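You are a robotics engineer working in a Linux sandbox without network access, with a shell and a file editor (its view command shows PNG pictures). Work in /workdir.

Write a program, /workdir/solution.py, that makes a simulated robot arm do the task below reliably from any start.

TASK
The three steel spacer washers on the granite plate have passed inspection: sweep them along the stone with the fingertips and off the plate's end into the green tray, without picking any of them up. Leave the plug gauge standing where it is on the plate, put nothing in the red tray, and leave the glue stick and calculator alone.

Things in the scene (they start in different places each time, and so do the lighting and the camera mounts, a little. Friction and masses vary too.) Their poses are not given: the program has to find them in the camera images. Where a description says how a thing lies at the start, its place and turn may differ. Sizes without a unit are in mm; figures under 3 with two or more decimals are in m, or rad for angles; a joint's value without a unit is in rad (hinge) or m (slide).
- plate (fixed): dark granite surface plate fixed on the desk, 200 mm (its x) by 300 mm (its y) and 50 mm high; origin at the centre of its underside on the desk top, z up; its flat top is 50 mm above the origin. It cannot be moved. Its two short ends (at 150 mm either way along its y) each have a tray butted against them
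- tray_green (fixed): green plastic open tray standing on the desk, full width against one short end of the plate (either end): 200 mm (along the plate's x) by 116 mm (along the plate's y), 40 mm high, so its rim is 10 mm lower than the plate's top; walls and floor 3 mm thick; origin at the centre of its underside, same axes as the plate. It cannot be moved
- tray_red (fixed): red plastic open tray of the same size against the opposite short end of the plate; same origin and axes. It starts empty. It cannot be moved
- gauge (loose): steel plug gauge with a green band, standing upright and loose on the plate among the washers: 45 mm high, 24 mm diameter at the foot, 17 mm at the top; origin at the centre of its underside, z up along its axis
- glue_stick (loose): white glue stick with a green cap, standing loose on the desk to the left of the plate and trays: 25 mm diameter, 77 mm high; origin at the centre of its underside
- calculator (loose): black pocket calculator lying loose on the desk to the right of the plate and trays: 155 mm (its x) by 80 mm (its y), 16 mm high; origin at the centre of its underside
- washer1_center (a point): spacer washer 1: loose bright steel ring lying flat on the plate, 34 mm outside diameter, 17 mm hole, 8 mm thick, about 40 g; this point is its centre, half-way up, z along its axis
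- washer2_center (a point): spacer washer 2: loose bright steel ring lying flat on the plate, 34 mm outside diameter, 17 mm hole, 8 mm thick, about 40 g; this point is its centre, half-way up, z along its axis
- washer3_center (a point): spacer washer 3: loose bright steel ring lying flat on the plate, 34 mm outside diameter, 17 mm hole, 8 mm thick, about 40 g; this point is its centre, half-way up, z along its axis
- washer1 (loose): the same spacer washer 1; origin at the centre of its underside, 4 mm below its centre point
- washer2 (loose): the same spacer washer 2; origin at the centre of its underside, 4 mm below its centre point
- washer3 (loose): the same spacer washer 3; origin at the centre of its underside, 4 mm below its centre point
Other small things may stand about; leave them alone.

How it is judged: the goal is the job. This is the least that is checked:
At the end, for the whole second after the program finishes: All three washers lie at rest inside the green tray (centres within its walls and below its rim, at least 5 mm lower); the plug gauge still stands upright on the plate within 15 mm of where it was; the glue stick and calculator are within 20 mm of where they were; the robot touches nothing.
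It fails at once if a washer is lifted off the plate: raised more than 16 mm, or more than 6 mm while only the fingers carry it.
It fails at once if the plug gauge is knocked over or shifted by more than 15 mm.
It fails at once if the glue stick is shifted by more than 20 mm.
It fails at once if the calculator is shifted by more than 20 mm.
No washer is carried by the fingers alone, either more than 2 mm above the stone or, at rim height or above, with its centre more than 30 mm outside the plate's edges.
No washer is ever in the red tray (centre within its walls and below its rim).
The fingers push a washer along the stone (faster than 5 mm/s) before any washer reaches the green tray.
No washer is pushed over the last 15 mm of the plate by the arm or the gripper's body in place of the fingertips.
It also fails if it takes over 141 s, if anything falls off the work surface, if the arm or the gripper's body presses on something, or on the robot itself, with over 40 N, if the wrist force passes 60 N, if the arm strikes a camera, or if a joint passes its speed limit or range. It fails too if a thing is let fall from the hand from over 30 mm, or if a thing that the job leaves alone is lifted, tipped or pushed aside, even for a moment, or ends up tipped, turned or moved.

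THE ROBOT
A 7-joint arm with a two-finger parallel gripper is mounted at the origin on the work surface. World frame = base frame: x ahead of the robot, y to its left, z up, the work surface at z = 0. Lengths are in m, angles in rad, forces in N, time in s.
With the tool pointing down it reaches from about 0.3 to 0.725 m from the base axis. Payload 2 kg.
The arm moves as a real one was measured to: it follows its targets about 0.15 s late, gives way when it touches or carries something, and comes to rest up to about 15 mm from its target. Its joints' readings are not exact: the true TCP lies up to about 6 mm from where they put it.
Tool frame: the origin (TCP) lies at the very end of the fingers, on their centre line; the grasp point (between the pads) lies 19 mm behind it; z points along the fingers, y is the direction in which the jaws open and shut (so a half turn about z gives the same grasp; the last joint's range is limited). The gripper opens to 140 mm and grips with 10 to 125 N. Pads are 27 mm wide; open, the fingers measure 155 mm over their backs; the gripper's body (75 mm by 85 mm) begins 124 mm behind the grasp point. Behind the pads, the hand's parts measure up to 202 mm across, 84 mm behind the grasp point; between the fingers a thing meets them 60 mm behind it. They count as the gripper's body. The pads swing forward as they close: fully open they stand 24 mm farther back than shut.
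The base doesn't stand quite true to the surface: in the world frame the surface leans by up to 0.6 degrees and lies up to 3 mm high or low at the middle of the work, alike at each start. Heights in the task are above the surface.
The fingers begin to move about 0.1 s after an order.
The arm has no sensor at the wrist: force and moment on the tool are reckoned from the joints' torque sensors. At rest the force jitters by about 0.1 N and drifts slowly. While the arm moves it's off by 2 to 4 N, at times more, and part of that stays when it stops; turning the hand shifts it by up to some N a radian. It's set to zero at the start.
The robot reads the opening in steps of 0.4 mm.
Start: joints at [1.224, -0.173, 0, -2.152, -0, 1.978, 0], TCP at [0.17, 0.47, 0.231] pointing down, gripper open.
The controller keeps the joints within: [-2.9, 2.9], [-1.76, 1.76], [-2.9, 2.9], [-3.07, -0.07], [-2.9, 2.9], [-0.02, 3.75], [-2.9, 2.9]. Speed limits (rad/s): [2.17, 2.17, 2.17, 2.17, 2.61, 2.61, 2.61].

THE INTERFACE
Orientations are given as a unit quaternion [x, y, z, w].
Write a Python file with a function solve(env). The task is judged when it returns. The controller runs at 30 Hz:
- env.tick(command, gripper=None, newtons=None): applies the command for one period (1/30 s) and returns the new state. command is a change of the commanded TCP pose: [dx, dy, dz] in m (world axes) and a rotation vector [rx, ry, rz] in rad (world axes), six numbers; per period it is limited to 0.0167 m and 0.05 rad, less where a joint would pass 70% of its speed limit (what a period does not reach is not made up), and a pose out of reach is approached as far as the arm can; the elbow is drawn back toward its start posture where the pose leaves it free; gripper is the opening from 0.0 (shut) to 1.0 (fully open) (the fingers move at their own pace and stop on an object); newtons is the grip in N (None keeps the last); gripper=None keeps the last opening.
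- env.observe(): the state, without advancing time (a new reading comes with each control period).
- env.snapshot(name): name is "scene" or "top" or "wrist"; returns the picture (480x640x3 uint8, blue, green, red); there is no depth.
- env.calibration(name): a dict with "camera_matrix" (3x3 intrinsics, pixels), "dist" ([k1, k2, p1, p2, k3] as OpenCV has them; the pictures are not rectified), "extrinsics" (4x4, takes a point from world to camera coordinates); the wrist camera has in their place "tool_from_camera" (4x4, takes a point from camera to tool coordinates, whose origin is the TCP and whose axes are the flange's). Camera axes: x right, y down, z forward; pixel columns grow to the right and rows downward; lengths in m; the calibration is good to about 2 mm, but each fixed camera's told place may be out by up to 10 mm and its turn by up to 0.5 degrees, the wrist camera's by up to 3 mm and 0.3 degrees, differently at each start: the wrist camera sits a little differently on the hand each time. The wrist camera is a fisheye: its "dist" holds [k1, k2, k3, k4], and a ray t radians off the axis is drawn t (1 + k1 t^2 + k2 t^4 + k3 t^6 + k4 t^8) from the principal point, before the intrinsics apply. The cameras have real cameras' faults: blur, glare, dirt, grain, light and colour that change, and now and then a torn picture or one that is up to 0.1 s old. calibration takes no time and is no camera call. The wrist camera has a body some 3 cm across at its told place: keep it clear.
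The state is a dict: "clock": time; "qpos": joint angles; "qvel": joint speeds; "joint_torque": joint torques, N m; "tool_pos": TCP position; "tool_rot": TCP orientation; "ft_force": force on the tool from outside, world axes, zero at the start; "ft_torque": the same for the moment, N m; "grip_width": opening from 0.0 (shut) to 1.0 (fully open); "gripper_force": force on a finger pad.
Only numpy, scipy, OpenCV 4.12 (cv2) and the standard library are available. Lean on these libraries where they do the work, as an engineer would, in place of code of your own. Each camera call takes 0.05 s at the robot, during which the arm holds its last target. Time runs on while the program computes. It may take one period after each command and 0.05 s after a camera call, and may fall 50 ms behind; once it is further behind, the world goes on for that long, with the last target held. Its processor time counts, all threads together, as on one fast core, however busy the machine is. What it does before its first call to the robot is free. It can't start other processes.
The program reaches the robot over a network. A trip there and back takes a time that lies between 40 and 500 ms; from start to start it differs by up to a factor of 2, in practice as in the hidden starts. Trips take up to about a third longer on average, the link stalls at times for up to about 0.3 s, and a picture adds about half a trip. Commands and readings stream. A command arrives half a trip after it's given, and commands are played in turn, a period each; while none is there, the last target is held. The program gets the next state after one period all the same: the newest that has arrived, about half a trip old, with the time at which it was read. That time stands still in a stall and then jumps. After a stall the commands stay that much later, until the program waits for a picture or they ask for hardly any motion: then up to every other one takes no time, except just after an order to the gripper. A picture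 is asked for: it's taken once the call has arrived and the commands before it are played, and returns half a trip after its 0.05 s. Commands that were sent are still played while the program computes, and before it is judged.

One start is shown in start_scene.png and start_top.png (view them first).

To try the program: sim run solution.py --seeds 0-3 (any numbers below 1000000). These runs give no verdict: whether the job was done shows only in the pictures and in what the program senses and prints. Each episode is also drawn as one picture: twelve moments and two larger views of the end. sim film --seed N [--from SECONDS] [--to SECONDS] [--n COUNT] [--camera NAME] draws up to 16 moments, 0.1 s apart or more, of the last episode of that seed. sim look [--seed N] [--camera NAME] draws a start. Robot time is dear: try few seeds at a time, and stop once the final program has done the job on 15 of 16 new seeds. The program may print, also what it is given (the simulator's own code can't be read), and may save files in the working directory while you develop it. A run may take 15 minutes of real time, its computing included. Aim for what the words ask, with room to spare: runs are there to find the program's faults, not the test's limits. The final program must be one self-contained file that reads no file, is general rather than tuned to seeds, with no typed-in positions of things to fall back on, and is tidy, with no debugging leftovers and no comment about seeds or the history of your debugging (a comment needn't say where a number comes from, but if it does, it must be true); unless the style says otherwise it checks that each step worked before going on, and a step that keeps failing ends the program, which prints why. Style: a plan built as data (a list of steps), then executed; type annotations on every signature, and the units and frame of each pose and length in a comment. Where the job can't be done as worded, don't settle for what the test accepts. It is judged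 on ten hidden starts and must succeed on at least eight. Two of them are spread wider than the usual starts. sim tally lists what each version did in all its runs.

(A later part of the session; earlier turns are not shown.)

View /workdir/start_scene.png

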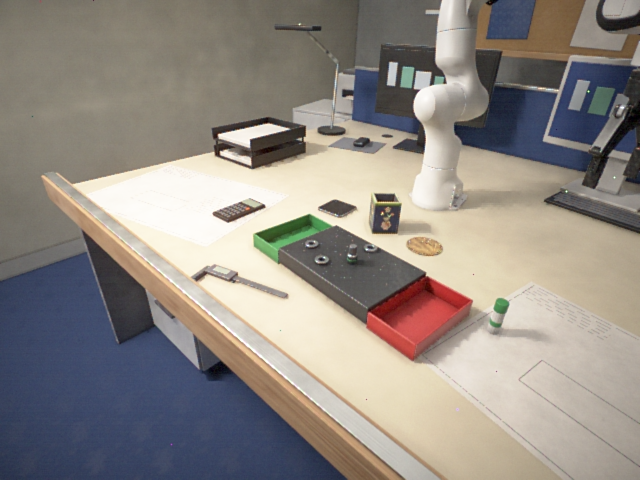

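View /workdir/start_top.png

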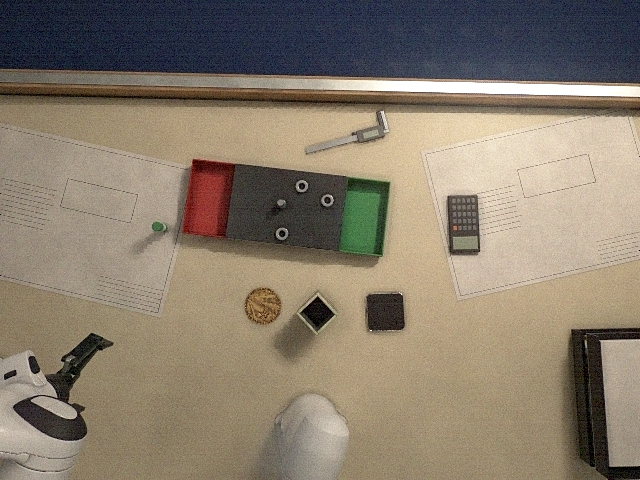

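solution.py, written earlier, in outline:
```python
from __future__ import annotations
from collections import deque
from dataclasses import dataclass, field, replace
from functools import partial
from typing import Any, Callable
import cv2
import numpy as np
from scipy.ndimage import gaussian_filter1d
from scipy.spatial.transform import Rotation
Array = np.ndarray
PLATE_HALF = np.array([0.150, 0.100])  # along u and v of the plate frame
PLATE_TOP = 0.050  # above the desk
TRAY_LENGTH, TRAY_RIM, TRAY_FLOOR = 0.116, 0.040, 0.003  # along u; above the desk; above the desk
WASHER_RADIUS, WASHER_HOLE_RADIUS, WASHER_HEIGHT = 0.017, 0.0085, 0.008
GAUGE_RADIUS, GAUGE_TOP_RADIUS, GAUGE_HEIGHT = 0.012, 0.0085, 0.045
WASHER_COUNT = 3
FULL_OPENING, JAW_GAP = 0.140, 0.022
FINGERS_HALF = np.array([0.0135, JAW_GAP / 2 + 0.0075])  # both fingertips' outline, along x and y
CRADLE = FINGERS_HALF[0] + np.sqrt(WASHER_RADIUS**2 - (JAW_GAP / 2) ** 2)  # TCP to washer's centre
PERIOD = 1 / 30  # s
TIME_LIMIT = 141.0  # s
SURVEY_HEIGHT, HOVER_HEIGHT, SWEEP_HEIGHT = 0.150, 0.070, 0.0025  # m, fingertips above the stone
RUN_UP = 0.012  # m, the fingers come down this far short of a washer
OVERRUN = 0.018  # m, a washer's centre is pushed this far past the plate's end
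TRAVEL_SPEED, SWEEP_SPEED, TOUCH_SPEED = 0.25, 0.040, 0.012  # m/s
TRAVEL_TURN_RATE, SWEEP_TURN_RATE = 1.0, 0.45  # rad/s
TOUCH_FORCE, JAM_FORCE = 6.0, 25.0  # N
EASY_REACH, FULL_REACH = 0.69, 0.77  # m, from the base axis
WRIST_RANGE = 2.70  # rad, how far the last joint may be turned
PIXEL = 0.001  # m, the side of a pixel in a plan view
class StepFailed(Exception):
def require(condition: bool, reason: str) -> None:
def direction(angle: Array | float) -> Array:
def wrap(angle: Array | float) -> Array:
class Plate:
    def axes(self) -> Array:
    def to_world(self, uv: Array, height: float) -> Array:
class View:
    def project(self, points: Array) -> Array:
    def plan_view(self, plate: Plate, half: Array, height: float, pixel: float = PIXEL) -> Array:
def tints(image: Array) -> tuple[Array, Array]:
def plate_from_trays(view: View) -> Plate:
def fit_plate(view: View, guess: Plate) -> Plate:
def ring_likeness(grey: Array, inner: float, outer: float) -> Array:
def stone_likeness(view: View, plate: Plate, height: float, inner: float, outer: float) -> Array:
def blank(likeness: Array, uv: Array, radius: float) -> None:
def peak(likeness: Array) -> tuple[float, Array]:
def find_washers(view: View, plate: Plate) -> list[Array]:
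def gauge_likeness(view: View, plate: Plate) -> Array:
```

```bash
cd /workdir; cat > dev/run.sh <<'E'
cd /workdir; cat solution.py dev/rec.py > dev/rec_solution.py; sim run dev/rec_solution.py --seeds $1
E
cat > dev/an.py <<'E'
import sys,glob,pickle;sys.path.insert(0,'.')
from solution import *
np.set_printoptions(precision=1,suppress=True,linewidth=200)
f=sorted(glob.glob('dev/runs/*'))[int(sys.argv[1])]
log,shots,marks=pickle.load(open(f,'rb'))
a,b,st=[float(x) for x in sys.argv[2:5]]
for g,h,t,s in log[::int(st)]:
    if a<=s['clock']<=b:
        r=(Rotation.from_quat(s['tool_rot'])*pointing_down(h).inv()).as_rotvec()
        print('%.1f'%s['clock'],g*1e3,'%.0f'%np.degrees(h),'e',(s['tool_pos']-g)*1e3,'tr',t*1e3,'F',s['ft_force'],'r',np.degrees(r),'%.2f'%abs(s['qvel']).max())
for m in marks: print(m[5],np.array(m[8])*1e3)
E
bash dev/run.sh 1; python3 dev/an.py -1 0 200 9
```

```text
seed 1: ran (91.37 s, 0.62 s of it while the program computed)
  peaks (forces smoothed over 0.04 s; joint_speed as a share of its limit): {'wrist_N': 12.96, 'joint_speed': 0.43}
  printed:
    Done.
    rec 78989
seed 1 drawn, picture: /workdir/pics/film_2_1.png
1 run
0.5 [170.  470.3 230.7] 250 e [ 0. -0. -0.] tr [0. 0. 0.] F [-0.3  0.2 -0.2] r [-0.1  0.  -0. ] 0.00
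0.8 [190.  454.2 229.2] 252 e [-20.1  16.1   1.5] tr [0. 0. 0.] F [-0.2  0.2  0. ] r [-0.1  0.  -1.5] 0.00
1.1 [246.9 408.6 224.9] 256 e [-77.   61.7   5.8] tr [0. 0. 0.] F [-0.1 -0.2 -0.5] r [-0.1  0.  -5.6] 0.00
1.4 [304.6 362.3 220.6] 260 e [-108.4   91.6    5.7] tr [0. 0. 0.] F [-0.4  1.4 -1.1] r [-0.5  0.4 -9.1] 0.64
1.7 [362.4 316.  216.3] 264 e [-107.3   89.2    6.8] tr [0. 0. 0.] F [0.1 2.8 0.8] r [ -0.7   0.9 -10. ] 0.65
2.0 [420.1 269.7 212. ] 268 e [-112.9   86.9    7.9] tr [0. 0. 0.] F [ 2.6  2.5 -0.6] r [ -0.9   1.2 -10.2] 0.73
2.3 [477.8 223.4 207.7] 273 e [-115.7   83.5    9.7] tr [0. 0. 0.] F [ 1.6  1.7 -0.3] r [ -0.3   1.2 -10. ] 0.73
2.6 [535.5 177.2 203.4] 277 e [-119.1   82.7    8.2] tr [0. 0. 0.] F [0.1 3.1 0.3] r [ 0.3  0.8 -9.9] 0.74
2.9 [578.5 142.7 200.1] 280 e [-101.9   66.4    7.7] tr [0. 0. 0.] F [-0.  4. -0.] r [-0.4  0.  -8.4] 0.76
3.2 [580.4 141.2 200. ] 280 e [-46.4  22.9   3.7] tr [0. 0. 0.] F [ 1.8  3.5 -2.4] r [-0.3 -0.3 -4.3] 0.74
3.5 [580.4 141.2 200. ] 280 e [-1.4 -6.7 -2.5] tr [0. 0. 0.] F [ 4.4  3.1 -2.8] r [-0.4 -0.9 -1.3] 0.19
3.8 [580.4 141.2 200. ] 280 e [ 1.8  0.1 -3.3] tr [0. 0. 0.] F [ 1.4  5.4 -3.2] r [-0.3 -0.9 -0.6] 0.12
4.1 [580.4 141.2 200. ] 280 e [ 2.2 -0.2 -3.7] tr [0. 0. 0.] F [ 1.2  4.7 -1.8] r [ 0.  -0.8 -0.7] 0.12
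4.4 [580.4 141.2 200. ] 280 e [ 2.2  1.3 -3.9] tr [-0.5 -0.2  0.9] F [ 0.2  3.6 -2. ] r [ 0.3 -0.7 -0.6] 0.11
4.7 [580.4 141.2 200. ] 280 e [ 2.2  2.3 -4.1] tr [-1.  -0.6  1.9] F [ 0.3  3.3 -1.8] r [ 0.5 -0.7 -0.5] 0.10
5.0 [580.4 141.2 200. ] 280 e [ 2.1  3.2 -3.7] tr [-1.6 -1.3  2.8] F [ 1.1  2.4 -0.1] r [ 0.7 -0.6 -0.5] 0.08
6.0 [582.9 133.3 197.8] 280 e [-0.9 11.3  0.1] tr [-1.7 -1.5  3. ] F [0.1 3.  1.2] r [ 1.  -0.4 -0.5] 0.00
6.4 [601.9  72.3 180.5] 280 e [-19.9  72.3  17.4] tr [-1.7 -1.5  3. ] F [-0.1  2.9  1.1] r [ 1.  -0.4 -0.7] 0.01
6.7 [623.3   3.4 161.1] 281 e [-38.2 127.3  36.5] tr [-1.7 -1.5  3. ] F [0.9 5.9 1. ] r [ 0.7 -0.5 -1.4] 0.26
7.0 [644.8 -65.5 141.6] 281 e [-51.2 123.3  39.1] tr [-1.7 -1.5  3. ] F [3.  2.9 0.8] r [ 0.1  0.9 -1.7] 0.44
7.3 [ 664.8 -129.8  123.5] 281 e [-53.3 117.6  37.8] tr [-1.7 -1.5  3. ] F [ 1.8  3.3 -0.3] r [-0.7  1.  -1.5] 0.41
7.6 [ 668.6 -142.1  120. ] 281 e [-37.3  61.6  22.2] tr [-1.7 -1.5  3. ] F [2.5 2.2 0.5] r [-0.7  1.  -1.2] 0.40
7.9 [ 668.6 -142.1  120. ] 281 e [-17.1  -0.1   4. ] tr [-1.7 -1.5  3. ] F [ 2.3  0.2 -0.5] r [-0.7  0.7 -1.1] 0.31
8.2 [ 668.6 -142.1  120. ] 281 e [-5.9 -2.4  0.2] tr [-1.7 -1.5  3. ] F [3.4 4.4 0.7] r [-0.5  0.3 -0.5] 0.06
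8.5 [ 668.6 -142.1  120. ] 281 e [-5.  -1.2  0.2] tr [-1.7 -1.5  3. ] F [1.  3.  0.2] r [-0.   0.2 -0.5] 0.07
8.8 [ 668.6 -142.1  120. ] 281 e [-4.1  1.2 -0. ] tr [-1.  -1.5  3. ] F [1.5 3.4 0.3] r [ 0.5  0.  -0.5] 0.06
9.1 [ 668.6 -142.1  120. ] 281 e [-3.9  1.7 -0.2] tr [-0.  -1.9  3. ] F [0.8 3.1 0.7] r [ 0.6  0.  -0.3] 0.06
9.4 [ 668.6 -142.1  120. ] 281 e [-3.3  1.8  0. ] tr [ 0.8 -2.4  3.1] F [0.7 3.2 0.9] r [ 0.7 -0.  -0.1] 0.05
9.7 [ 668.6 -142.1  120. ] 281 e [-2.6  1.5  0.6] tr [ 1.6 -2.8  3. ] F [1.3 3.1 1.4] r [ 0.7 -0.1  0.1] 0.04
10.0 [ 668.6 -142.1  120. ] 281 e [-2.   1.3  1. ] tr [ 2.1 -3.1  2.8] F [0.1 2.7 0.6] r [ 0.7 -0.2  0.3] 0.04
10.3 [ 668.6 -142.1  117.2] 281 e [-1.7  1.   4.2] tr [ 2.2 -3.1  2.7] F [1.2 2.6 0.4] r [ 0.7 -0.2  0.4] 0.03
10.6 [ 668.6 -142.1   95.7] 281 e [-1.4  0.7 25.8] tr [ 2.2 -3.1  2.7] F [1.6 3.  0.7] r [ 0.8 -0.2  0.5] 0.03
10.9 [ 668.6 -142.1   72.2] 281 e [-2.2  0.9 46.1] tr [ 2.2 -3.1  2.7] F [3.9 4.2 1.7] r [0.8 0.  0.6] 0.06
11.2 [ 668.6 -142.1   66. ] 281 e [-6.1  1.3 29.9] tr [ 2.2 -3.1  2.7] F [2.6 2.1 0.5] r [1.1 1.3 0.7] 0.14
11.5 [ 668.6 -142.1   62.4] 281 e [-4.5  0.6  9.8] tr [ 2.2 -3.1  2.7] F [2.5 2.2 0.7] r [1.1 1.5 0.7] 0.11
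11.7 [ 668.6 -142.1   58.8] 281 e [-3.6  0.4  8.6] tr [ 2.2 -3.1  2.7] F [ 2.6  2.4 -0.9] r [1.  1.4 0.8] 0.02
12.1 [ 668.6 -142.1   55.2] 281 e [-4.1  0.5 10.4] tr [ 2.2 -3.1  2.7] F [2.5 1.3 0.2] r [1.1 1.4 0.8] 0.03
12.4 [ 668.6 -142.1   51.6] 281 e [-4.2  0.5 10. ] tr [ 2.2 -3.1  2.7] F [2.1 1.8 0.8] r [1.1 1.4 0.9] 0.02
12.7 [ 668.6 -142.1   48. ] 281 e [-4.2  0.5 10.1] tr [ 2.2 -3.1  2.7] F [0.8 4.  2.7] r [1.1 1.4 1. ] 0.02
12.9 [ 668.6 -142.1   44.4] 281 e [-4.2  0.5 10.2] tr [ 2.2 -3.1  2.7] F [1.7 3.5 1.1] r [1.1 1.4 1. ] 0.02
13.3 [ 668.6 -142.1   40.8] 281 e [-4.1  0.5 10.5] tr [ 2.2 -3.1  2.7] F [0.1 3.2 3.8] r [1.1 1.4 1. ] 0.01
13.6 [ 668.6 -142.1   37.2] 281 e [-4.2  0.5 14. ] tr [ 2.2 -3.1  2.7] F [0.9 3.2 6.3] r [1.1 1.4 0.9] 0.01
13.9 [ 668.6 -142.1   43.5] 281 e [-4.2  0.5  7.5] tr [ 2.2 -3.1  2.7] F [0.4 3.8 9.1] r [1.1 1.4 0.9] 0.00
14.2 [ 668.6 -142.1   78.4] 281 e [ -4.2   0.5 -27.5] tr [ 2.2 -3.1  2.7] F [-0.4  3.9 12. ] r [1.1 1.3 0.9] 0.00
14.5 [ 668.6 -142.1  113.3] 281 e [ -4.    0.4 -61.9] tr [ 2.2 -3.1  2.7] F [0.1 3.6 0.9] r [1.  1.3 0.9] 0.01
14.8 [ 668.6 -142.1  120. ] 281 e [  8.1  -1.8 -41.6] tr [ 2.2 -3.1  2.7] F [ 1.5  3.1 -1.2] r [ 0.6 -0.7  1. ] 0.20
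15.1 [ 668.6 -142.1  120.4] 281 e [ 7.  -1.1 -4.9] tr [ 2.2 -3.1  2.7] F [ 0.6  3.2 -0.1] r [ 0.6 -1.   1. ] 0.15
15.4 [ 667.6 -142.3  120.5] 281 e [ 6.2 -0.6 -0.3] tr [ 2.2 -3.1  2.7] F [ 1.9  2.  -1.1] r [ 0.7 -0.8  1. ] 0.00
15.7 [ 621.8 -151.3  120.5] 281 e [51.9  8.4 -0.3] tr [ 2.2 -3.1  2.7] F [ 1.7  1.7 -1.5] r [ 0.7 -0.7  1. ] 0.00
16.0 [ 590.2 -157.6  120.5] 281 e [82.9 13.9 -0.5] tr [ 2.2 -3.1  2.7] F [ 1.   2.8 -0.5] r [ 0.7 -0.7  1. ] 0.02
16.3 [ 590.1 -157.6  120.5] 281 e [37.4  1.  -4.5] tr [ 2.2 -3.1  2.7] F [ 1.6  3.7 -1.6] r [ 1.1  1.9 -0.7] 0.77
16.6 [ 590.1 -157.6  120.5] 281 e [-2.4 -0.4  3.2] tr [ 2.2 -3.1  2.7] F [ 0.7  3.1 -0.1] r [ 1.2  1.8 -1.1] 0.16
16.9 [ 590.1 -157.6  120.5] 281 e [-2.4  0.2  1.4] tr [ 2.3 -3.2  2.7] F [0.9 3.2 0.8] r [ 1.2  1.5 -1.1] 0.01
17.2 [ 590.1 -157.6  109.5] 281 e [-2.2  0.2 12.4] tr [ 2.3 -3.2  2.7] F [0.7 2.7 1. ] r [ 1.2  1.5 -1.1] 0.00
17.5 [ 590.1 -157.6   85. ] 281 e [-2.2  0.4 36.9] tr [ 2.3 -3.2  2.7] F [1.  2.8 0.9] r [ 1.2  1.5 -1.1] 0.00
17.8 [ 590.1 -157.6   63.3] 281 e [-4.5  1.  49.1] tr [ 2.3 -3.2  2.7] F [2.2 4.8 0.6] r [ 1.1  1.4 -1.1] 0.18
18.1 [ 590.1 -157.6   59.7] 281 e [-5.   1.  25.9] tr [ 2.3 -3.2  2.7] F [ 2.2  2.7 -0.8] r [ 1.1  1.5 -1.1] 0.18
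18.4 [ 590.1 -157.6   56.1] 281 e [-4.5  0.7  8.1] tr [ 2.3 -3.2  2.7] F [1.4 2.5 0.7] r [ 1.   1.5 -1.1] 0.08
18.6 [ 590.1 -157.6   52.5] 281 e [-3.6  0.5  9.6] tr [ 2.3 -3.2  2.7] F [1.  2.3 0.4] r [ 1.   1.4 -1.1] 0.00
19.0 [ 590.1 -157.6   48.9] 281 e [-4.1  0.6 10.5] tr [ 2.3 -3.2  2.7] F [2.2 0.4 0.4] r [ 1.   1.4 -1.1] 0.03
19.3 [ 590.1 -157.6   45.3] 281 e [-4.   0.6 10.3] tr [ 2.3 -3.2  2.7] F [2.6 0.7 0.6] r [ 0.9  1.4 -1. ] 0.02
19.6 [ 590.1 -157.6   41.7] 281 e [-4.   0.6 10.4] tr [ 2.3 -3.2  2.7] F [ 2.9  0.8 -0.1] r [ 0.9  1.4 -1. ] 0.03
19.9 [ 590.1 -157.6   38.1] 281 e [-4.   0.6 13.4] tr [ 2.3 -3.2  2.7] F [1.1 1.4 3.7] r [ 0.9  1.4 -1. ] 0.00
20.2 [ 590.1 -157.6   35.9] 281 e [-4.   0.6 15.5] tr [ 2.3 -3.2  2.7] F [0.1 1.9 7.2] r [ 0.9  1.4 -1. ] 0.00
20.5 [ 590.1 -157.6   55.9] 281 e [-4.   0.6 -4.8] tr [ 2.3 -3.2  2.7] F [-0.6  1.9 10.5] r [ 0.9  1.4 -1. ] 0.00
20.8 [ 590.1 -157.6   92.2] 281 e [ -4.    0.6 -41.1] tr [ 2.3 -3.2  2.7] F [-1.1  1.6 12.4] r [ 0.9  1.4 -1. ] 0.00
21.1 [ 590.1 -157.6  119.3] 281 e [ -1.1  -0.1 -63.6] tr [ 2.3 -3.2  2.7] F [ 1.5  0.  -1.3] r [ 0.8  0.9 -1. ] 0.08
21.4 [ 590.1 -157.6  120.5] 281 e [  8.5  -2.  -26.3] tr [ 2.3 -3.2  2.7] F [ 0.7  1.6 -0.2] r [ 0.4 -0.9 -0.9] 0.27
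21.7 [ 590.1 -157.6  120.5] 281 e [ 6.3 -1.1  0. ] tr [ 2.3 -3.2  2.7] F [1.6 2.2 0.7] r [ 0.4 -0.9 -0.9] 0.05
22.0 [ 589.8 -149.2  120.6] 281 e [ 5.5 -9.3  0.1] tr [ 2.3 -3.2  2.7] F [2.  2.8 0. ] r [ 0.5 -0.7 -0.9] 0.00
22.2 [587.4 -84.2 120.6] 281 e [  7.9 -74.4   0. ] tr [ 2.3 -3.2  2.7] F [2.3 2.7 0. ] r [ 0.5 -0.7 -0.9] 0.00
22.6 [584.7 -10.7 120.6] 281 e [  12.2 -137.2   -0.3] tr [ 2.3 -3.2  2.7] F [1.2 0.4 1.5] r [ 0.7 -0.6  0. ] 0.18
22.9 [581.9  62.4 120.6] 281 e [  16.1 -134.3   -2.9] tr [ 2.3 -3.2  2.7] F [3.3 4.6 1.3] r [1.5 0.2 1.2] 0.46
23.2 [580.7  95.3 120.6] 281 e [  8.9 -93.6  -0.3] tr [ 2.3 -3.2  2.7] F [ 1.7  1.6 -0.3] r [1.5 0.7 1.3] 0.43
23.4 [580.7  95.4 120.6] 281 e [  2.6 -22.6  -0. ] tr [ 2.3 -3.2  2.7] F [2.  4.8 0.4] r [1.4 0.9 1.3] 0.40
23.8 [580.7  95.4 120.6] 281 e [-1.2  3.4  0. ] tr [ 2.3 -3.3  2.7] F [ 2.2  2.5 -0.8] r [1.1 0.9 1.1] 0.05
24.1 [580.7  95.4 112.1] 281 e [-0.7 -0.1  8.5] tr [ 2.3 -3.3  2.7] F [ 2.9  2.7 -1.4] r [1.  0.9 0.7] 0.01
24.4 [580.7  95.4  87.9] 281 e [-0.6 -0.5 32.5] tr [ 2.3 -3.3  2.7] F [ 2.   3.  -1.1] r [0.9 0.9 0.7] 0.04
24.7 [580.7  95.4  65. ] 281 e [-4.4 -1.7 50.1] tr [ 2.3 -3.3  2.7] F [2.4 3.7 0.3] r [0.7 1.4 0.7] 0.08
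25.0 [580.7  95.4  60.2] 281 e [-6.1 -1.7 27.8] tr [ 2.3 -3.3  2.7] F [ 3.2  4.1 -2. ] r [0.7 1.8 0.7] 0.19
25.3 [580.7  95.4  56.6] 281 e [-5.5 -1.4  9. ] tr [ 2.3 -3.3  2.7] F [2.1 4.  0. ] r [0.8 1.8 0.6] 0.10
25.6 [580.7  95.4  53. ] 281 e [-4.4 -1.5  9.4] tr [ 2.3 -3.3  2.7] F [ 2.3  3.4 -0.9] r [0.7 1.6 0.6] 0.02
25.9 [580.7  95.4  49.4] 281 e [-4.8 -2.  10.7] tr [ 2.3 -3.3  2.7] F [ 2.3  4.3 -0.4] r [0.6 1.6 0.6] 0.03
26.2 [580.7  95.4  45.8] 281 e [-4.7 -2.3 10.4] tr [ 2.3 -3.3  2.7] F [ 1.3  2.9 -0.7] r [0.5 1.6 0.6] 0.03
26.5 [580.7  95.4  42.2] 281 e [-4.6 -2.6 10.6] tr [ 2.3 -3.3  2.7] F [ 2.3  2.  -0.5] r [0.5 1.6 0.6] 0.03
26.8 [580.7  95.4  38.6] 281 e [-4.5 -2.7 12.2] tr [ 2.3 -3.3  2.7] F [1.2 1.7 3.7] r [0.4 1.6 0.6] 0.02
27.1 [580.7  95.4  35.8] 281 e [-4.6 -2.7 14.8] tr [ 2.3 -3.3  2.7] F [1.  2.3 6. ] r [0.3 1.6 0.7] 0.01
27.4 [580.7  95.4  52.1] 281 e [-4.6 -2.7 -1.6] tr [ 2.3 -3.3  2.7] F [-0.   1.9  9.5] r [0.3 1.6 0.7] 0.01
27.7 [580.7  95.4  88.3] 281 e [ -4.6  -2.7 -37.9] tr [ 2.3 -3.3  2.7] F [-0.7  1.9 11.5] r [0.2 1.5 0.7] 0.01
27.9 [580.7  95.4 118.1] 281 e [ -3.2  -3.  -65.7] tr [ 2.3 -3.3  2.7] F [ 1.2  3.6 -2.3] r [0.2 1.3 0.7] 0.05
28.3 [580.9  95.5 120.8] 281 e [  8.3  -2.5 -31.1] tr [ 2.3 -3.3  2.7] F [2.2 2.6 0.5] r [ 0.4 -0.8  0.7] 0.28
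28.6 [599.6 107.6 153.7] 281 e [-12.6 -15.5 -33.8] tr [ 2.3 -3.3  2.7] F [ 1.5  2.7 -0.5] r [ 0.2 -0.9  0.7] 0.08
28.9 [624.7 124.  197.8] 281 e [-38.8 -32.  -76.9] tr [ 2.3 -3.3  2.7] F [ 1.6  3.4 -2.5] r [ 0.2 -0.7  0.7] 0.03
29.2 [625.9 124.7 199.9] 281 e [-20.2 -19.2 -36.7] tr [ 2.3 -3.3  2.7] F [ 1.9  3.9 -1.1] r [ 0.3 -1.7  1.3] 0.70
29.5 [625.9 124.7 199.9] 281 e [ 0.9 -3.8  5.3] tr [ 2.3 -3.3  2.7] F [2.8 2.9 1.4] r [ 0.4 -1.6  1.3] 0.26
29.8 [625.9 124.7 199.9] 281 e [ 3.2 -3.4 -1.4] tr [ 2.2 -3.2  2.7] F [ 1.9  2.  -0.4] r [ 0.3 -0.8  1.3] 0.02
30.9 [612.5 118.7 187.6] 281 e [16.8  2.3 12.4] tr [ 2.2 -3.2  2.7] F [ 1.9  3.3 -0.5] r [ 0.3 -0.8  1.3] 0.00
31.2 [562.3  96.1 141.6] 281 e [67.  24.9 58.4] tr [ 2.2 -3.2  2.7] F [ 1.7  3.1 -0.6] r [ 0.3 -0.8  1.3] 0.00
31.5 [538.9  85.5 120.2] 281 e [75.4 28.3 64.6] tr [ 2.2 -3.2  2.7] F [2.6 2.5 1.1] r [-0.2  1.1  0.9] 0.51
31.8 [538.8  85.5 120.1] 281 e [24.4  5.3 14.4] tr [ 2.2 -3.2  2.7] F [2.3 2.9 1. ] r [-0.8  3.1 -0.3] 0.90
32.1 [538.8  85.5 120.1] 281 e [-3.  -4.6 -0.7] tr [ 2.2 -3.2  2.7] F [ 0.7  1.7 -1. ] r [-0.7  2.  -0.7] 0.10
32.4 [538.8  85.5 120.1] 281 e [-2.1 -4.5  1.4] tr [ 2.6 -2.5  2.5] F [1.6 2.8 0.3] r [-0.6  1.7 -0.7] 0.01
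32.7 [538.8  85.5 120.1] 281 e [-2.1 -4.5  1.3] tr [ 3.1 -1.4  2.2] F [1.  2.2 0.8] r [-0.6  1.6 -0.7] 0.00
33.0 [538.8  85.5 120.1] 281 e [-2.  -4.4  1.3] tr [ 3.6 -0.3  1.9] F [0.7 2.  0.9] r [-0.6  1.6 -0.7] 0.00
33.3 [538.8  85.5 120.1] 281 e [-1.7 -4.4  1.4] tr [4.  0.7 1.5] F [0.6 2.2 1.3] r [-0.6  1.6 -0.7] 0.00
33.6 [538.8  85.5 120.1] 281 e [-1.5 -4.3  1.4] tr [4.4 1.8 1.2] F [0.1 1.6 0.9] r [-0.6  1.5 -0.7] 0.00
34.6 [538.8  85.5 120.1] 281 e [-1.3 -1.8  1.5] tr [4.7 2.7 0.8] F [0.8 1.3 0.9] r [-0.6  1.4 -0.4] 0.00
34.9 [538.2  88.7 120.1] 281 e [-0.6 -5.   1.6] tr [5.  3.1 0.5] F [0.9 1.4 0.9] r [-0.6  1.4 -0.4] 0.00
35.2 [538.1  89.4 120. ] 281 e [-0.5 -5.6  1.7] tr [5.3 3.5 0.1] F [1.  1.6 1. ] r [-0.6  1.4 -0.4] 0.00
35.5 [538.1  89.4 112.2] 281 e [-1.  -1.5  9.5] tr [ 5.7  3.7 -0.3] F [ 1.1  1.9 -0. ] r [-0.5  1.4  0. ] 0.02
35.8 [538.1  89.4 100.3] 281 e [-1.  -0.9 21. ] tr [ 5.9  3.7 -0.6] F [0.4 2.4 0.7] r [-0.5  1.4  0.1] 0.02
36.1 [538.1  89.4  88.4] 281 e [-1.2 -0.8 23.9] tr [ 6.2  3.9 -0.6] F [ 1.2  3.4 -1. ] r [-0.5  1.5  0.1] 0.11
36.4 [538.1  89.4  76.5] 281 e [-0.7 -0.6 22.4] tr [ 6.4  4.  -0.6] F [2.9 2.2 0.5] r [-0.5  1.5  0.1] 0.09
36.7 [538.1  89.4  64.6] 281 e [-0.4 -0.5 22.7] tr [ 6.5  4.2 -0.6] F [2.2 2.  1.1] r [-0.5  1.5  0.1] 0.09
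37.0 [538.1  89.4  54. ] 281 e [-0.2 -0.3 21.6] tr [ 6.6  4.3 -0.6] F [2.1 1.3 1.3] r [-0.5  1.5  0.1] 0.09
37.3 [538.1  89.4  52.6] 281 e [-0.1 -0.1 11.1] tr [ 6.6  4.3 -0.6] F [ 3.6  2.8 -0.1] r [-0.5  1.5  0.2] 0.09
37.6 [538.1  89.4  52.6] 281 e [0.2 0.1 0.6] tr [ 6.6  4.3 -0.6] F [ 2.   2.6 -0.3] r [-0.5  1.5  0.2] 0.04
37.9 [538.2  88.6  52.6] 281 e [ 0.6  1.1 -0.4] tr [ 6.5  4.2 -0.6] F [ 2.1  3.4 -0.7] r [-0.5  1.4  0.2] 0.00
38.2 [540.1  79.   52.7] 281 e [-1.3 10.8 -0.4] tr [ 6.3  4.2 -0.5] F [ 2.2  3.4 -0.8] r [-0.4  1.4  0.2] 0.00
38.5 [542.3  67.2  52.7] 282 e [-3.5 22.5 -0.5] tr [ 6.2  4.1 -0.4] F [ 2.5  3.2 -0.8] r [-0.5  1.4 -0.3] 0.00
38.8 [544.7  55.5  52.7] 282 e [-4.4 25.1 -0.5] tr [ 6.   4.1 -0.3] F [2.7 4.1 0.3] r [-0.6  1.4 -1. ] 0.08
39.1 [547.1  43.8  52.7] 282 e [-5.  24.3 -0.5] tr [ 5.9  4.1 -0.1] F [2.1 5.  1.4] r [-0.6  1.4 -0.8] 0.08
39.4 [549.6  32.   52.8] 282 e [-5.9 24.2 -0.5] tr [ 6.   4.2 -0. ] F [ 1.4  2.6 -0.3] r [-0.6  1.4 -0.7] 0.08
39.7 [552.   20.3  52.8] 282 e [-6.8 24.  -0.4] tr [6.3 4.2 0. ] F [ 0.8  4.1 -0.3] r [-0.7  1.3 -0.7] 0.07
40.0 [554.5   8.6  52.8] 282 e [-7.9 24.3 -0.3] tr [6.9 4.4 0.1] F [ 1.7  3.9 -1.1] r [-0.7  1.2 -0.6] 0.07
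40.3 [556.9  -3.1  52.8] 282 e [-8.3 24.   0.5] tr [7.6 4.6 0.1] F [ 1.1  3.5 -1.9] r [-0.7  1.1 -0.6] 0.07
40.6 [559.4 -14.8  52.9] 282 e [-7.5 24.9  0.6] tr [ 8.3  4.7 -0.1] F [3.3 3.9 0.8] r [-0.7  1.  -0.6] 0.07
40.9 [561.8 -26.5  52.9] 282 e [-6.1 25.2  0.6] tr [ 8.7  4.6 -0.3] F [3.6 4.2 1.5] r [-0.7  0.9 -0.6] 0.07
41.2 [564.2 -38.3  52.9] 282 e [-4.7 25.7  0.5] tr [ 8.6  4.7 -0.4] F [2.1 3.  1.3] r [-0.6  0.7 -0.6] 0.07
41.5 [566.7 -50.   53. ] 282 e [-3.5 25.7  0.4] tr [ 8.3  4.7 -0.5] F [1.8 4.9 1.4] r [-0.6  0.6 -0.6] 0.07
41.8 [569.1 -61.7  53. ] 282 e [-2.8 26.   0.3] tr [ 7.8  4.6 -0.6] F [1.1 2.3 2.2] r [-0.6  0.4 -0.6] 0.07
42.1 [571.6 -73.4  53. ] 282 e [-2.5 26.5  0.2] tr [ 7.1  4.5 -0.7] F [2.4 3.5 1.3] r [-0.6  0.3 -0.6] 0.07
42.4 [574.  -85.1  53. ] 282 e [-2.4 26.5  0. ] tr [ 6.4  4.4 -0.7] F [1.6 4.5 0.9] r [-0.6  0.1 -0.6] 0.07
42.7 [576.4 -96.9  53.1] 282 e [-2.3 26.1 -0.1] tr [ 5.7  4.3 -0.7] F [ 0.8  3.7 -0.9] r [-0.6 -0.  -0.6] 0.07
43.0 [ 578.9 -108.6   53.1] 282 e [-2.5 27.  -0.3] tr [ 5.   4.2 -0.7] F [1.2 3.5 1.2] r [-0.6 -0.1 -0.5] 0.07
< truncated lines 143-149 >
...] r [-0.9 -0.6 -0.5] 0.07
45.4 [ 592.5 -175.    53.2] 281 e [-0.4  0.7 -1.4] tr [ 1.2  3.5 -0. ] F [4.3 3.4 0.5] r [-0.9 -0.6 -0.7] 0.02
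45.7 [ 592.5 -175.    62.3] 281 e [ -0.2   0.7 -10.4] tr [ 1.2  3.5 -0. ] F [3.5 3.  0.1] r [-0.9 -0.6 -0.7] 0.00
46.0 [ 592.5 -175.    96.6] 281 e [ -0.2   0.7 -44.7] tr [ 1.2  3.5 -0. ] F [ 3.1  3.  -0.1] r [-0.9 -0.5 -0.6] 0.00
46.3 [ 592.5 -175.   119.8] 281 e [  3.3   0.1 -60.8] tr [ 1.2  3.5 -0. ] F [0.6 3.6 0.2] r [-0.8 -0.5 -0.6] 0.19
46.6 [ 592.5 -175.   120.3] 281 e [  6.2  -0.1 -23.4] tr [ 1.2  3.5 -0. ] F [ 0.9  1.1 -0.2] r [-0.7 -0.6 -0.7] 0.27
46.9 [ 592.5 -175.   120.3] 281 e [ 3.8  1.2 -2.3] tr [ 1.2  3.5 -0. ] F [3.1 2.8 0.6] r [-0.5 -0.6 -0.7] 0.03
47.9 [ 592.5 -175.   120.3] 281 e [ 3.1  1.9 -2.5] tr [ 1.1  3.5 -0. ] F [2.3 2.3 0.1] r [-0.4 -0.5 -0.7] 0.00
48.2 [ 592.5 -175.   120.3] 281 e [ 3.1  1.9 -2.5] tr [ 1.1  3.5 -0. ] F [2.6 2.1 0.2] r [-0.4 -0.5 -0.7] 0.00
48.5 [ 590.2 -150.   127.2] 281 e [  5.4 -23.1  -9.5] tr [ 1.1  3.5 -0. ] F [2.8 2.2 0.4] r [-0.4 -0.5 -0.7] 0.01
48.8 [583.7 -79.1 146.9] 281 e [ 12.  -93.7 -29.1] tr [ 1.1  3.5 -0. ] F [2.7 1.9 0.6] r [-0.4 -0.5 -0.7] 0.01
49.1 [577.1  -7.1 166.8] 281 e [  21.7 -141.   -45.6] tr [ 1.1  3.5 -0. ] F [0.7 0.5 0.4] r [ 0.2 -0.3  0.8] 0.24
49.4 [570.5  64.9 186.7] 281 e [  24.1 -124.7  -40.1] tr [ 1.1  3.5 -0. ] F [ 2.7  1.  -0.3] r [ 0.8 -0.2  1.5] 0.40
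49.7 [566.1 111.8 199.7] 281 e [ 18.9 -99.9 -32.8] tr [ 1.1  3.5 -0. ] F [2.7 0.6 0.4] r [ 1.  -0.3  1.4] 0.42
50.0 [566.  112.8 200. ] 281 e [  9.2 -31.7 -16.2] tr [ 1.1  3.5 -0. ] F [ 1.6  2.4 -0.3] r [ 1.1 -0.5  1.5] 0.41
50.3 [566.  112.8 200. ] 281 e [ 2.7 11.4 -3.1] tr [ 1.1  3.5 -0. ] F [2.2 4.6 0.8] r [ 1.2 -0.6  1.3] 0.03
51.4 [571.3 107.  197. ] 280 e [-2.4 12.8 -0.3] tr [1.1 3.2 0.1] F [2.6 2.3 2.8] r [ 1.1 -0.5  1.6] 0.00
51.7 [612.3  61.2 173.4] 275 e [-43.4  58.5  23.2] tr [1.1 3.2 0.1] F [2.5 2.3 2.8] r [ 1.  -0.6  7.5] 0.01
52.0 [658.6   9.6 146.8] 268 e [-86.2  97.6  47.5] tr [1.1 3.2 0.1] F [-0.   3.9  0.2] r [ 0.9 -0.5 12.9] 0.23
52.2 [699.7 -36.1 123.2] 262 e [-94.8  92.5  48.1] tr [1.1 3.2 0.1] F [1.4 1.6 0.7] r [ 0.8  0.4 13.4] 0.54
52.6 [705.  -41.9 120.2] 261 e [-50.1  43.5  21.3] tr [1.1 3.2 0.1] F [2.  0.4 1.9] r [0.3 0.4 7.4] 0.58
52.9 [705.  -41.9 120.2] 261 e [-6.9  0.3 -2.1] tr [1.1 3.2 0.1] F [ 2.1  2.7 -0.5] r [-0.4 -0.5  2.3] 0.38
53.1 [705.  -41.9 120.2] 261 e [ 2.5 -0.5 -3.2] tr [1.1 3.2 0.1] F [1.1 2.4 1.5] r [-0.4 -0.8  1.4] 0.04
54.1 [702.8 -42.4 120.2] 261 e [ 4.4  0.3 -2.5] tr [0.6 3.2 0.6] F [0.1 2.  0.6] r [-0.4 -0.7  1.3] 0.00
54.5 [700.  -42.9 120.2] 261 e [ 7.2  0.9 -2.5] tr [0.  3.3 1.2] F [-0.3  2.   0.4] r [-0.4 -0.7  1.3] 0.00
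54.8 [700.  -42.9 116. ] 261 e [6.8 0.9 1.5] tr [-0.5  3.3  1.8] F [ 0.8  2.  -0.6] r [-0.4 -0.7  1.3] 0.01
55.0 [700.  -42.9 104.3] 261 e [ 6.4  0.9 13.2] tr [-0.9  3.3  2.4] F [ 1.3  2.5 -0.7] r [-0.3 -0.6  1.3] 0.00
55.4 [700.  -42.9  92.4] 261 e [ 4.   1.1 22.7] tr [-2.   3.1  2.8] F [2.1 1.7 0.4] r [-0.3 -0.3  1.3] 0.06
55.6 [700.  -42.9  80.5] 261 e [-4.2  1.4 25.5] tr [-1.9  2.8  2.8] F [1.2 3.3 0.4] r [-0.3  0.8  1.3] 0.04
55.9 [700.  -42.9  68.6] 261 e [-8.7  1.5 26.2] tr [-0.1  2.4  2.8] F [ 1.5  3.3 -0.3] r [-0.2  1.5  1.3] 0.08
56.2 [700.  -42.9  56.8] 261 e [-8.9  1.  25.5] tr [2.1 2.1 2.7] F [2.1 2.5 1.2] r [-0.2  1.5  1.3] 0.08
56.5 [700.  -42.9  52.7] 261 e [-7.4  0.6 17.9] tr [4.  2.  2.7] F [ 2.9  0.5 -0.9] r [-0.3  1.5  1.3] 0.07
56.9 [700.  -42.9  52.7] 261 e [-5.6  0.3  5.9] tr [4.2 1.9 2.7] F [-0.   1.7  0.2] r [-0.2  1.5  1.3] 0.06
57.1 [700.  -42.9  52.7] 261 e [-4.5  0.3  2.1] tr [4.7 1.9 2.7] F [ 0.5  2.9 -0.7] r [-0.2  1.3  1.3] 0.00
57.5 [700.  -42.9  52.7] 261 e [-4.3  0.4  2.1] tr [5.8 1.8 2.5] F [ 0.5  3.1 -0.2] r [-0.2  1.3  1.3] 0.00
57.8 [700.  -42.9  52.7] 261 e [-4.3  0.5  2.1] tr [6.8 1.7 2. ] F [0.8 3.6 0.1] r [-0.2  1.3  1.3] 0.00
58.1 [700.  -42.9  52.7] 261 e [-4.1  0.6  2.1] tr [7.8 1.6 1.5] F [0.3 4.1 0.6] r [-0.2  1.3  1.3] 0.00
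58.4 [700.  -42.9  52.7] 261 e [-4.   0.6  2.1] tr [8.8 1.4 1. ] F [0.3 4.2 0.2] r [-0.2  1.3  1.3] 0.00
58.6 [700.  -42.9  52.7] 261 e [-3.2  0.5  1.6] tr [9.6 1.3 0.6] F [0.4 3.1 0.1] r [-0.2  1.2  1.3] 0.02
59.0 [700.  -42.9  52.7] 261 e [-1.9  0.4  1. ] tr [10.2  1.2  0.3] F [ 1.7  2.9 -1.4] r [-0.2  1.2  1.3] 0.01
59.3 [700.  -43.3  52.7] 261 e [-0.7  0.7  0.5] tr [10.5  1.1  0.1] F [ 0.2  1.9 -1.3] r [-0.2  1.1  1.2] 0.01
59.5 [698.6 -52.1  52.7] 261 e [1.5 9.4 0.2] tr [10.6  1.  -0. ] F [ 1.5  2.  -1.1] r [-0.1  1.1  1.2] 0.01
59.9 [698.1 -63.9  52.7] 258 e [ 2.4 20.5 -0.1] tr [10.5  1.  -0. ] F [ 1.4  2.2 -1.7] r [-0.1  1.1  4.6] 0.01
60.2 [695.9 -75.6  52.8] 257 e [ 3.8 22.2 -0.2] tr [10.3  1.1 -0. ] F [ 0.3  1.6 -1. ] r [-0.1  1.1  5. ] 0.06
60.5 [693.3 -87.3  52.8] 256 e [ 5.6 22.5 -0.2] tr [10.1  1.1  0. ] F [-0.6  0.8 -0.3] r [-0.1  1.1  3. ] 0.07
60.8 [690.4 -98.8  52.8] 256 e [ 7.3 23.  -0.2] tr [9.8 1.1 0.1] F [0.3 2.1 1.3] r [-0.1  1.1  1.6] 0.05
61.0 [ 687.4 -110.4   52.9] 257 e [ 9.  23.4 -0.3] tr [9.2 1.3 0.1] F [0.6 2.3 1. ] r [-0.1  1.1  0.3] 0.05
61.3 [ 684.5 -122.    52.9] 258 e [10.5 24.3 -0.3] tr [8.3 1.5 0.1] F [ 0.6  1.8 -0.4] r [-0.1  1.1 -1.3] 0.05
61.6 [ 681.5 -133.5   53. ] 259 e [11.7 24.1 -0.3] tr [7.2 1.8 0.2] F [0.8 4.4 2.4] r [-0.1  1.1 -2.6] 0.08
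62.0 [ 678.5 -145.1   53. ] 260 e [12.5 24.1 -0.7] tr [5.9 2.2 0.3] F [0.7 2.4 1.3] r [-0.1  1.1 -3.7] 0.11
62.3 [ 675.5 -156.6   53. ] 263 e [12.2 23.9 -1.7] tr [4.5 2.6 0.6] F [2.4 3.7 1.6] r [-0.   1.3 -5.5] 0.13
62.6 [ 673.6 -162.9   53. ] 266 e [10.4 19.2 -1.7] tr [3.2 2.9 1. ] F [1.9 2.3 2.1] r [-0.   1.3 -6.6] 0.19
62.9 [ 673.6 -162.9   53. ] 266 e [ 5.7  7.5 -1.7] tr [2.9 3.  1.1] F [3.6 1.3 0.1] r [ 0.1  1.4 -3.8] 0.27
63.1 [ 673.6 -162.9   53. ] 266 e [ 2.9  2.3 -1.7] tr [2.9 3.  1.1] F [ 2.2  2.3 -0.6] r [ 0.2  1.3 -1.3] 0.05
63.5 [ 673.6 -162.9   55.4] 266 e [ 2.6  2.4 -4.1] tr [2.8 3.  1.2] F [ 3.3  1.9 -0.7] r [ 0.2  1.3 -1. ] 0.00
63.8 [ 673.6 -162.9   84.7] 266 e [  2.6   2.4 -33.4] tr [2.8 3.  1.2] F [ 3.2  1.5 -0.8] r [ 0.2  1.3 -1. ] 0.00
64.0 [ 673.6 -162.9  116.2] 266 e [  3.3   2.4 -62.9] tr [2.8 3.  1.2] F [ 2.7  1.  -3.2] r [ 0.2  1.1 -1. ] 0.05
64.4 [ 673.6 -162.9  120.3] 266 e [ 10.4   1.1 -34.7] tr [2.8 3.  1.2] F [1.  1.4 1.7] r [-0.2 -0.7 -1. ] 0.22
64.7 [ 673.6 -162.9  120.3] 266 e [ 6.9  2.2 -3.4] tr [2.8 3.  1.2] F [ 2.   3.4 -0.5] r [-0.2 -0.8 -1. ] 0.10
65.6 [ 673.6 -162.9  120.3] 266 e [ 5.5  2.6 -1.3] tr [2.6 2.9 1.1] F [2.6 3.5 0.3] r [-0.1 -0.6 -1. ] 0.00
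65.9 [ 673.6 -162.9  120.3] 266 e [ 5.5  2.6 -1.3] tr [2.6 2.9 1.1] F [2.4 3.2 0. ] r [-0.1 -0.6 -1. ] 0.00
66.2 [ 670.2 -150.7  123.7] 267 e [ 8.9 -9.7 -4.7] tr [2.6 2.9 1.1] F [2.7 3.1 0. ] r [-0.1 -0.6 -1.6] 0.00
66.5 [652.4 -86.6 141.8] 270 e [ 26.7 -73.8 -22.8] tr [2.6 2.9 1.1] F [ 2.4  2.9 -0.1] r [-0.1 -0.6 -5. ] 0.00
66.8 [633.4 -17.8 161.2] 274 e [  47.1 -128.6  -41. ] tr [2.6 2.9 1.1] F [ 1.3 -0.4 -1.5] r [ 0.5 -0.5 -7.7] 0.15
67.1 [614.3  50.9 180.6] 278 e [  54.  -120.1  -39.4] tr [2.6 2.9 1.1] F [0.8 1.7 0.3] r [ 1.4 -0.2 -6.3] 0.40
67.4 [597.4 111.8 197.7] 281 e [  46.9 -111.2  -35.7] tr [2.6 2.9 1.1] F [ 1.3  1.6 -0.6] r [ 1.6 -0.1 -5.7] 0.28
67.7 [595.3 119.7 200. ] 281 e [ 27.3 -46.5 -18.1] tr [2.6 2.9 1.1] F [2.  3.7 0.7] r [ 1.6 -0.  -2.4] 0.26
68.0 [595.3 119.7 200. ] 281 e [ 9.3  9.1 -1.4] tr [2.6 2.9 1.1] F [2.1 5.1 0.2] r [ 1.5 -0.1  0.6] 0.16
69.1 [595.2 119.1 199. ] 282 e [ 7.3  8.3 -0.5] tr [2.5 2.6 1.1] F [1.5 2.9 0. ] r [ 1.1 -0.   0. ] 0.00
69.4 [592.8 107.5 179.2] 294 e [ 9.7 19.9 19.3] tr [2.5 2.6 1.1] F [1.3 2.5 0.3] r [  1.1   0.1 -12.4] 0.00
69.7 [589.6  91.8 152.6] 311 e [11.6 34.1 44.2] tr [2.5 2.6 1.1] F [2.  2.2 0.8] r [  1.    0.4 -28.8] 0.23
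70.0 [586.6  76.7 126.9] 327 e [ 2.2 33.7 49. ] tr [2.5 2.6 1.1] F [3.7 4.9 1.8] r [ -0.1   2.  -33.5] 0.95
70.3 [585.8  72.6 120.1] 331 e [-2.1 21.7 29.5] tr [2.5 2.6 1.1] F [1.8 4.5 0.6] r [  0.1   2.1 -21.3] 1.05
70.6 [585.8  72.6 120.1] 331 e [-5.3  7.6  5. ] tr [2.5 2.6 1.1] F [2.9 5.5 0.5] r [ 0.4  2.  -6.3] 0.73
70.9 [585.8  72.6 120.1] 331 e [-4.9  5.2  0.1] tr [2.5 2.6 1.1] F [ 3.   6.4 -0.8] r [ 0.6  1.8 -1.4] 0.05
71.2 [585.8  72.6 120.1] 331 e [-4.8  5.1  0.2] tr [3.2 1.8 1.3] F [ 3.1  6.7 -0.9] r [ 0.6  1.8 -1.1] 0.01
71.5 [585.8  72.6 120.1] 331 e [-4.8  4.5  0.1] tr [4.4 0.7 1.2] F [ 2.6  6.5 -1.8] r [ 0.5  1.8 -1.1] 0.03
71.7 [585.8  72.6 120.1] 331 e [-4.4  3.5  0.1] tr [ 5.5 -0.3  1.2] F [ 3.8  6.8 -1.1] r [ 0.4  1.8 -1.1] 0.03
72.1 [585.8  72.6 120.1] 331 e [-3.8  1.7  0.1] tr [ 6.5 -0.8  1.2] F [ 3.3  7.5 -0.4] r [ 0.3  1.7 -1. ] 0.02
73.0 [584.3  73.7 120.1] 331 e [-1.2 -1.6  0.1] tr [ 7.1 -0.7  1.2] F [2.9 6.6 1.8] r [ 0.2  1.6 -1. ] 0.00
73.3 [582.2  75.  120.1] 331 e [ 0.8 -3.   0.1] tr [ 7.4 -0.4  1.1] F [2.8 6.5 1.8] r [ 0.2  1.5 -1. ] 0.00
73.6 [582.2  75.  115.9] 331 e [ 0.6 -1.7  4.3] tr [ 7.6 -0.   1.1] F [2.7 7.4 1. ] r [ 0.2  1.5 -0.8] 0.03
73.9 [582.2  75.  104.2] 331 e [ 0.4 -0.  16. ] tr [ 7.6 -0.   1.1] F [ 3.3  5.6 -0.5] r [ 0.1  1.5 -0.7] 0.02
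74.2 [582.2  75.   92.3] 331 e [-0.2 -0.3 25.5] tr [7.6 0.  1.1] F [2.3 6.1 1.2] r [ 0.1  1.7 -0.7] 0.06
74.5 [582.2  75.   80.4] 331 e [-0.4 -0.3 23.5] tr [7.7 0.1 1.1] F [ 2.2  6.4 -1.6] r [ 0.1  1.8 -0.7] 0.09
74.8 [582.2  75.   68.5] 331 e [-0.4 -0.2 24.2] tr [7.8 0.1 1. ] F [1.3 5.6 1.4] r [ 0.1  1.8 -0.7] 0.09
75.1 [582.2  75.   56.7] 331 e [-0.3 -0.1 24.1] tr [7.9 0.2 1. ] F [ 2.7  7.  -1.1] r [ 0.1  1.8 -0.7] 0.09
75.4 [582.2  75.   52.6] 331 e [-0.2 -0.  15.9] tr [8.  0.2 0.9] F [3.2 6.2 1.9] r [ 0.1  1.8 -0.7] 0.09
75.7 [582.2  75.   52.6] 331 e [-0.1  0.   4.3] tr [8.  0.2 0.9] F [2.3 7.1 0.4] r [ 0.1  1.8 -0.7] 0.07
76.0 [582.3  75.   52.6] 331 e [0.6 0.1 0.7] tr [7.9 0.2 0.9] F [2.2 6.3 0.4] r [ 0.1  1.7 -0.7] 0.01
76.3 [588.1  71.8  52.6] 331 e [-5.1  3.2  0.8] tr [7.8 0.2 0.8] F [ 1.8  6.1 -0.1] r [ 0.   1.7 -0.7] 0.01
76.6 [598.8  66.4  52.6] 330 e [-15.8   8.3   0.8] tr [7.8 0.1 0.7] F [ 2.4  6.2 -0.7] r [0.  1.7 0.4] 0.01
76.9 [609.6  61.2  52.6] 328 e [-24.    9.2   1.2] tr [7.9 0.3 0.4] F [1.6 5.9 0.7] r [-0.   1.4  2.7] 0.04
77.2 [620.3  55.8  52.6] 324 e [-22.9   8.9   1.6] tr [8.2 0.8 0. ] F [2.  8.3 0.8] r [-0.1  0.8  5.5] 0.13
77.5 [630.9  50.2  52.6] 320 e [-19.4   8.6   1.1] tr [ 8.3  1.2 -0.3] F [0.1 5.8 4. ] r [-0.2  0.2  8.8] 0.13
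77.8 [641.3  44.1  52.6] 315 e [-16.9  10.5   0.4] tr [ 8.4  1.2 -0.5] F [ 1.7  7.9 -1.6] r [-0.3 -0.3 11.5] 0.17
78.1 [651.3  37.5  52.6] 308 e [-14.2  12.   -0.2] tr [ 8.1  0.8 -0.4] F [0.  5.6 0.5] r [-0.3 -0.7 14.1] 0.23
78.4 [660.4  30.3  52.6] 300 e [-12.7  13.4  -0.3] tr [ 7.7  0.3 -0.4] F [-0.1  5.3  3.3] r [-0.2 -0.7 16.3] 0.30
78.7 [668.2  22.4  52.6] 292 e [-10.9  14.6  -0.3] tr [ 7.3 -0.3 -0.3] F [1.6 5.7 0.9] r [-0.2 -0.7 17.4] 0.37
79.0 [675.1  12.9  52.6] 285 e [-8.5 16.4 -0.3] tr [ 6.7 -0.9 -0.2] F [ 3.   6.4 -0.8] r [-0.1 -0.8 17.2] 0.39
79.3 [680.3   2.1  52.6] 278 e [-6.5 19.3 -0.3] tr [ 6.1 -1.5 -0.2] F [3.  5.3 0.9] r [-0.2 -0.8 16.4] 0.39
79.6 [683.7  -9.4  52.6] 273 e [-3.1 20.5 -0.3] tr [ 5.3 -2.  -0.1] F [0.2 4.8 0.2] r [-0.3 -0.8 13.5] 0.36
79.9 [685.5 -21.2  52.6] 270 e [ 0.2 20.2 -0.2] tr [ 4.4 -2.3 -0.1] F [1.1 3.6 0.8] r [-0.3 -0.8 10.1] 0.27
80.2 [686.3 -33.2  52.7] 267 e [ 2.3 20.2 -0.2] tr [ 3.4 -2.4 -0. ] F [2.7 4.9 1.1] r [-0.3 -0.8  7.5] 0.19
80.5 [686.2 -45.2  52.7] 266 e [ 3.4 20.9 -0.2] tr [ 2.5 -2.6  0. ] F [ 2.5  5.8 -0.1] r [-0.3 -0.9  5.7] 0.12
80.8 [685.6 -57.2  52.7] 265 e [ 3.8 19.7 -0.2] tr [ 1.7 -2.6  0.1] F [1.1 3.5 1.5] r [-0.3 -0.9  4. ] 0.06
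81.1 [684.6 -69.1  52.8] 264 e [ 4.  19.3 -0.2] tr [ 1.  -2.6  0.1] F [2.7 1.3 1.3] r [-0.3 -0.9  2.9] 0.06
81.4 [683.5 -81.1  52.8] 264 e [ 4.2 19.1 -0.3] tr [ 0.4 -2.5  0.1] F [2.4 3.5 1.4] r [-0.3 -0.9  2. ] 0.06
81.7 [682.2 -93.   52.8] 264 e [ 4.3 19.7 -0.5] tr [-0.1 -2.5  0.2] F [1.6 4.9 1.8] r [-0.1 -0.9  0.9] 0.08
82.0 [ 680.9 -104.9   52.9] 264 e [ 4.4 21.5 -0.6] tr [-0.6 -2.4  0.3] F [1.4 2.5 1.7] r [ 0.1 -0.9 -0.2] 0.07
82.3 [ 679.5 -116.8   52.9] 265 e [ 4.4 22.4 -0.7] tr [-1.1 -2.4  0.5] F [0.5 3.7 1.3] r [ 0.3 -0.9 -1.4] 0.08
82.6 [ 678.2 -128.8   52.9] 265 e [ 4.3 23.7 -0.7] tr [-1.5 -2.4  0.6] F [-0.3  3.3  2.6] r [ 0.4 -0.9 -1.9] 0.07
82.9 [ 677.  -140.7   53. ] 265 e [ 3.7 23.5 -0.7] tr [-1.9 -2.4  0.8] F [2.1 3.6 0.3] r [ 0.5 -1.  -2.1] 0.08
83.2 [ 675.9 -152.6   53. ] 266 e [ 2.8 23.9 -0.6] tr [-2.1 -2.3  0.9] F [ 3.4  3.4 -0.3] r [ 0.4 -1.  -2.2] 0.08
83.5 [ 675.2 -160.4   53. ] 266 e [ 0.8 18.7 -0.5] tr [-2.  -2.3  1. ] F [ 1.6  3.2 -1.9] r [ 0.4 -0.9 -2.1] 0.08
83.8 [ 675.2 -160.6   53. ] 266 e [-1.7  6.3 -0. ] tr [-1.9 -2.3  1.1] F [ 1.5  2.1 -1.1] r [ 0.2 -0.9 -1.6] 0.08
84.1 [ 675.2 -160.6   53. ] 266 e [-2.4 -0.8 -0.2] tr [-1.8 -2.3  1.1] F [1.9 1.7 0.7] r [ 0.2 -0.9 -1.2] 0.02
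84.4 [ 675.2 -160.6   62.2] 266 e [-1.9  0.3 -9.3] tr [-1.8 -2.3  1.1] F [1.8 1.9 0.2] r [ 0.2 -0.9 -1. ] 0.01
84.7 [ 675.2 -160.6   96.5] 266 e [ -2.    0.  -43.7] tr [-1.8 -2.3  1.1] F [1.2 2.  0.1] r [ 0.3 -0.9 -1. ] 0.01
85.0 [ 675.2 -160.6  119.8] 266 e [  1.2  -0.7 -59.7] tr [-1.8 -2.3  1.1] F [ 2.2  2.5 -1.1] r [ 0.2 -0.9 -0.8] 0.18
85.3 [ 675.2 -160.6  120.3] 266 e [  4.6  -1.3 -23.2] tr [-1.8 -2.3  1.1] F [1.9 2.  0.1] r [ 0.3 -1.  -0.7] 0.26
85.6 [ 675.2 -160.6  120.3] 266 e [ 2.4 -0.4 -1.2] tr [-1.8 -2.3  1.1] F [ 1.6  1.5 -1. ] r [ 0.4 -0.9 -0.7] 0.02
86.6 [ 675.2 -160.6  120.3] 266 e [ 1.5 -0.3 -1.5] tr [-1.9 -2.3  1.1] F [ 0.5  2.5 -1.3] r [ 0.4 -0.8 -0.6] 0.00
86.9 [ 675.1 -160.5  120.3] 266 e [ 1.5 -0.3 -1.5] tr [-1.9 -2.3  1.1] F [ 0.5  2.3 -1.2] r [ 0.4 -0.8 -0.6] 0.00
87.2 [ 669.7 -129.5  129. ] 268 e [  7.  -31.4 -10.2] tr [-1.9 -2.3  1.1] F [ 0.2  2.  -1.2] r [ 0.5 -0.7 -2.2] 0.01
87.5 [657.5 -60.4 148.3] 271 e [  19.2 -100.2  -29.5] tr [-1.9 -2.3  1.1] F [ 0.3  2.2 -0.7] r [ 0.5 -0.7 -5.8] 0.01
87.8 [645.3   8.9 167.6] 275 e [  34.2 -137.   -43.4] tr [-1.9 -2.3  1.1] F [3.1 1.4 0.6] r [ 1.4 -0.6 -7. ] 0.19
88.1 [633.   78.3 187. ] 279 e [  33.3 -122.6  -37.4] tr [-1.9 -2.3  1.1] F [1.3 2.9 0.6] r [ 1.5 -0.3 -6.1] 0.29
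88.4 [625.1 123.5 199.6] 281 e [  26.6 -102.8  -32. ] tr [-1.9 -2.3  1.1] F [1.3 0.6 0.5] r [ 1.6 -0.2 -5. ] 0.25
88.7 [624.9 124.5 199.9] 281 e [ 12.3 -33.  -12.7] tr [-1.9 -2.3  1.1] F [1.4 2.2 1. ] r [ 1.7 -0.2 -1.3] 0.26
89.0 [624.9 124.5 199.9] 281 e [ 1.6  7.4 -1.3] tr [-1.9 -2.3  1.1] F [1.3 4.  0.7] r [ 1.4 -0.3  1. ] 0.01
{'centre': array([ 0.6, -0. ]), 'yaw': np.float64(-1.3750674524547823), 'top': 0.050284420946415206, 'slope': array([-0., -0.])} [[ 664.4 -141.6   50.5]
 [ 586.1 -157.    50.7]
 [ 576.1   92.7   50.1]]
{'centre': array([ 0.6, -0. ]), 'yaw': np.float64(-1.3750674524547823), 'top': 0.050284420946415206, 'slope': array([-0., -0.])} [[ 664.4 -141.6   50.5]
 [ 586.1 -157.    50.7]
 [ 576.1   92.7   50.1]]
{'centre': array([ 0.6, -0. ]), 'yaw': np.float64(-1.3750674524547823), 'top': 0.050284420946415206, 'slope': array([-0., -0.])} [[ 664.4 -141.6   50.5]
 [ 586.1 -157.    50.7]
 [ 576.1   92.7   50.1]]
```

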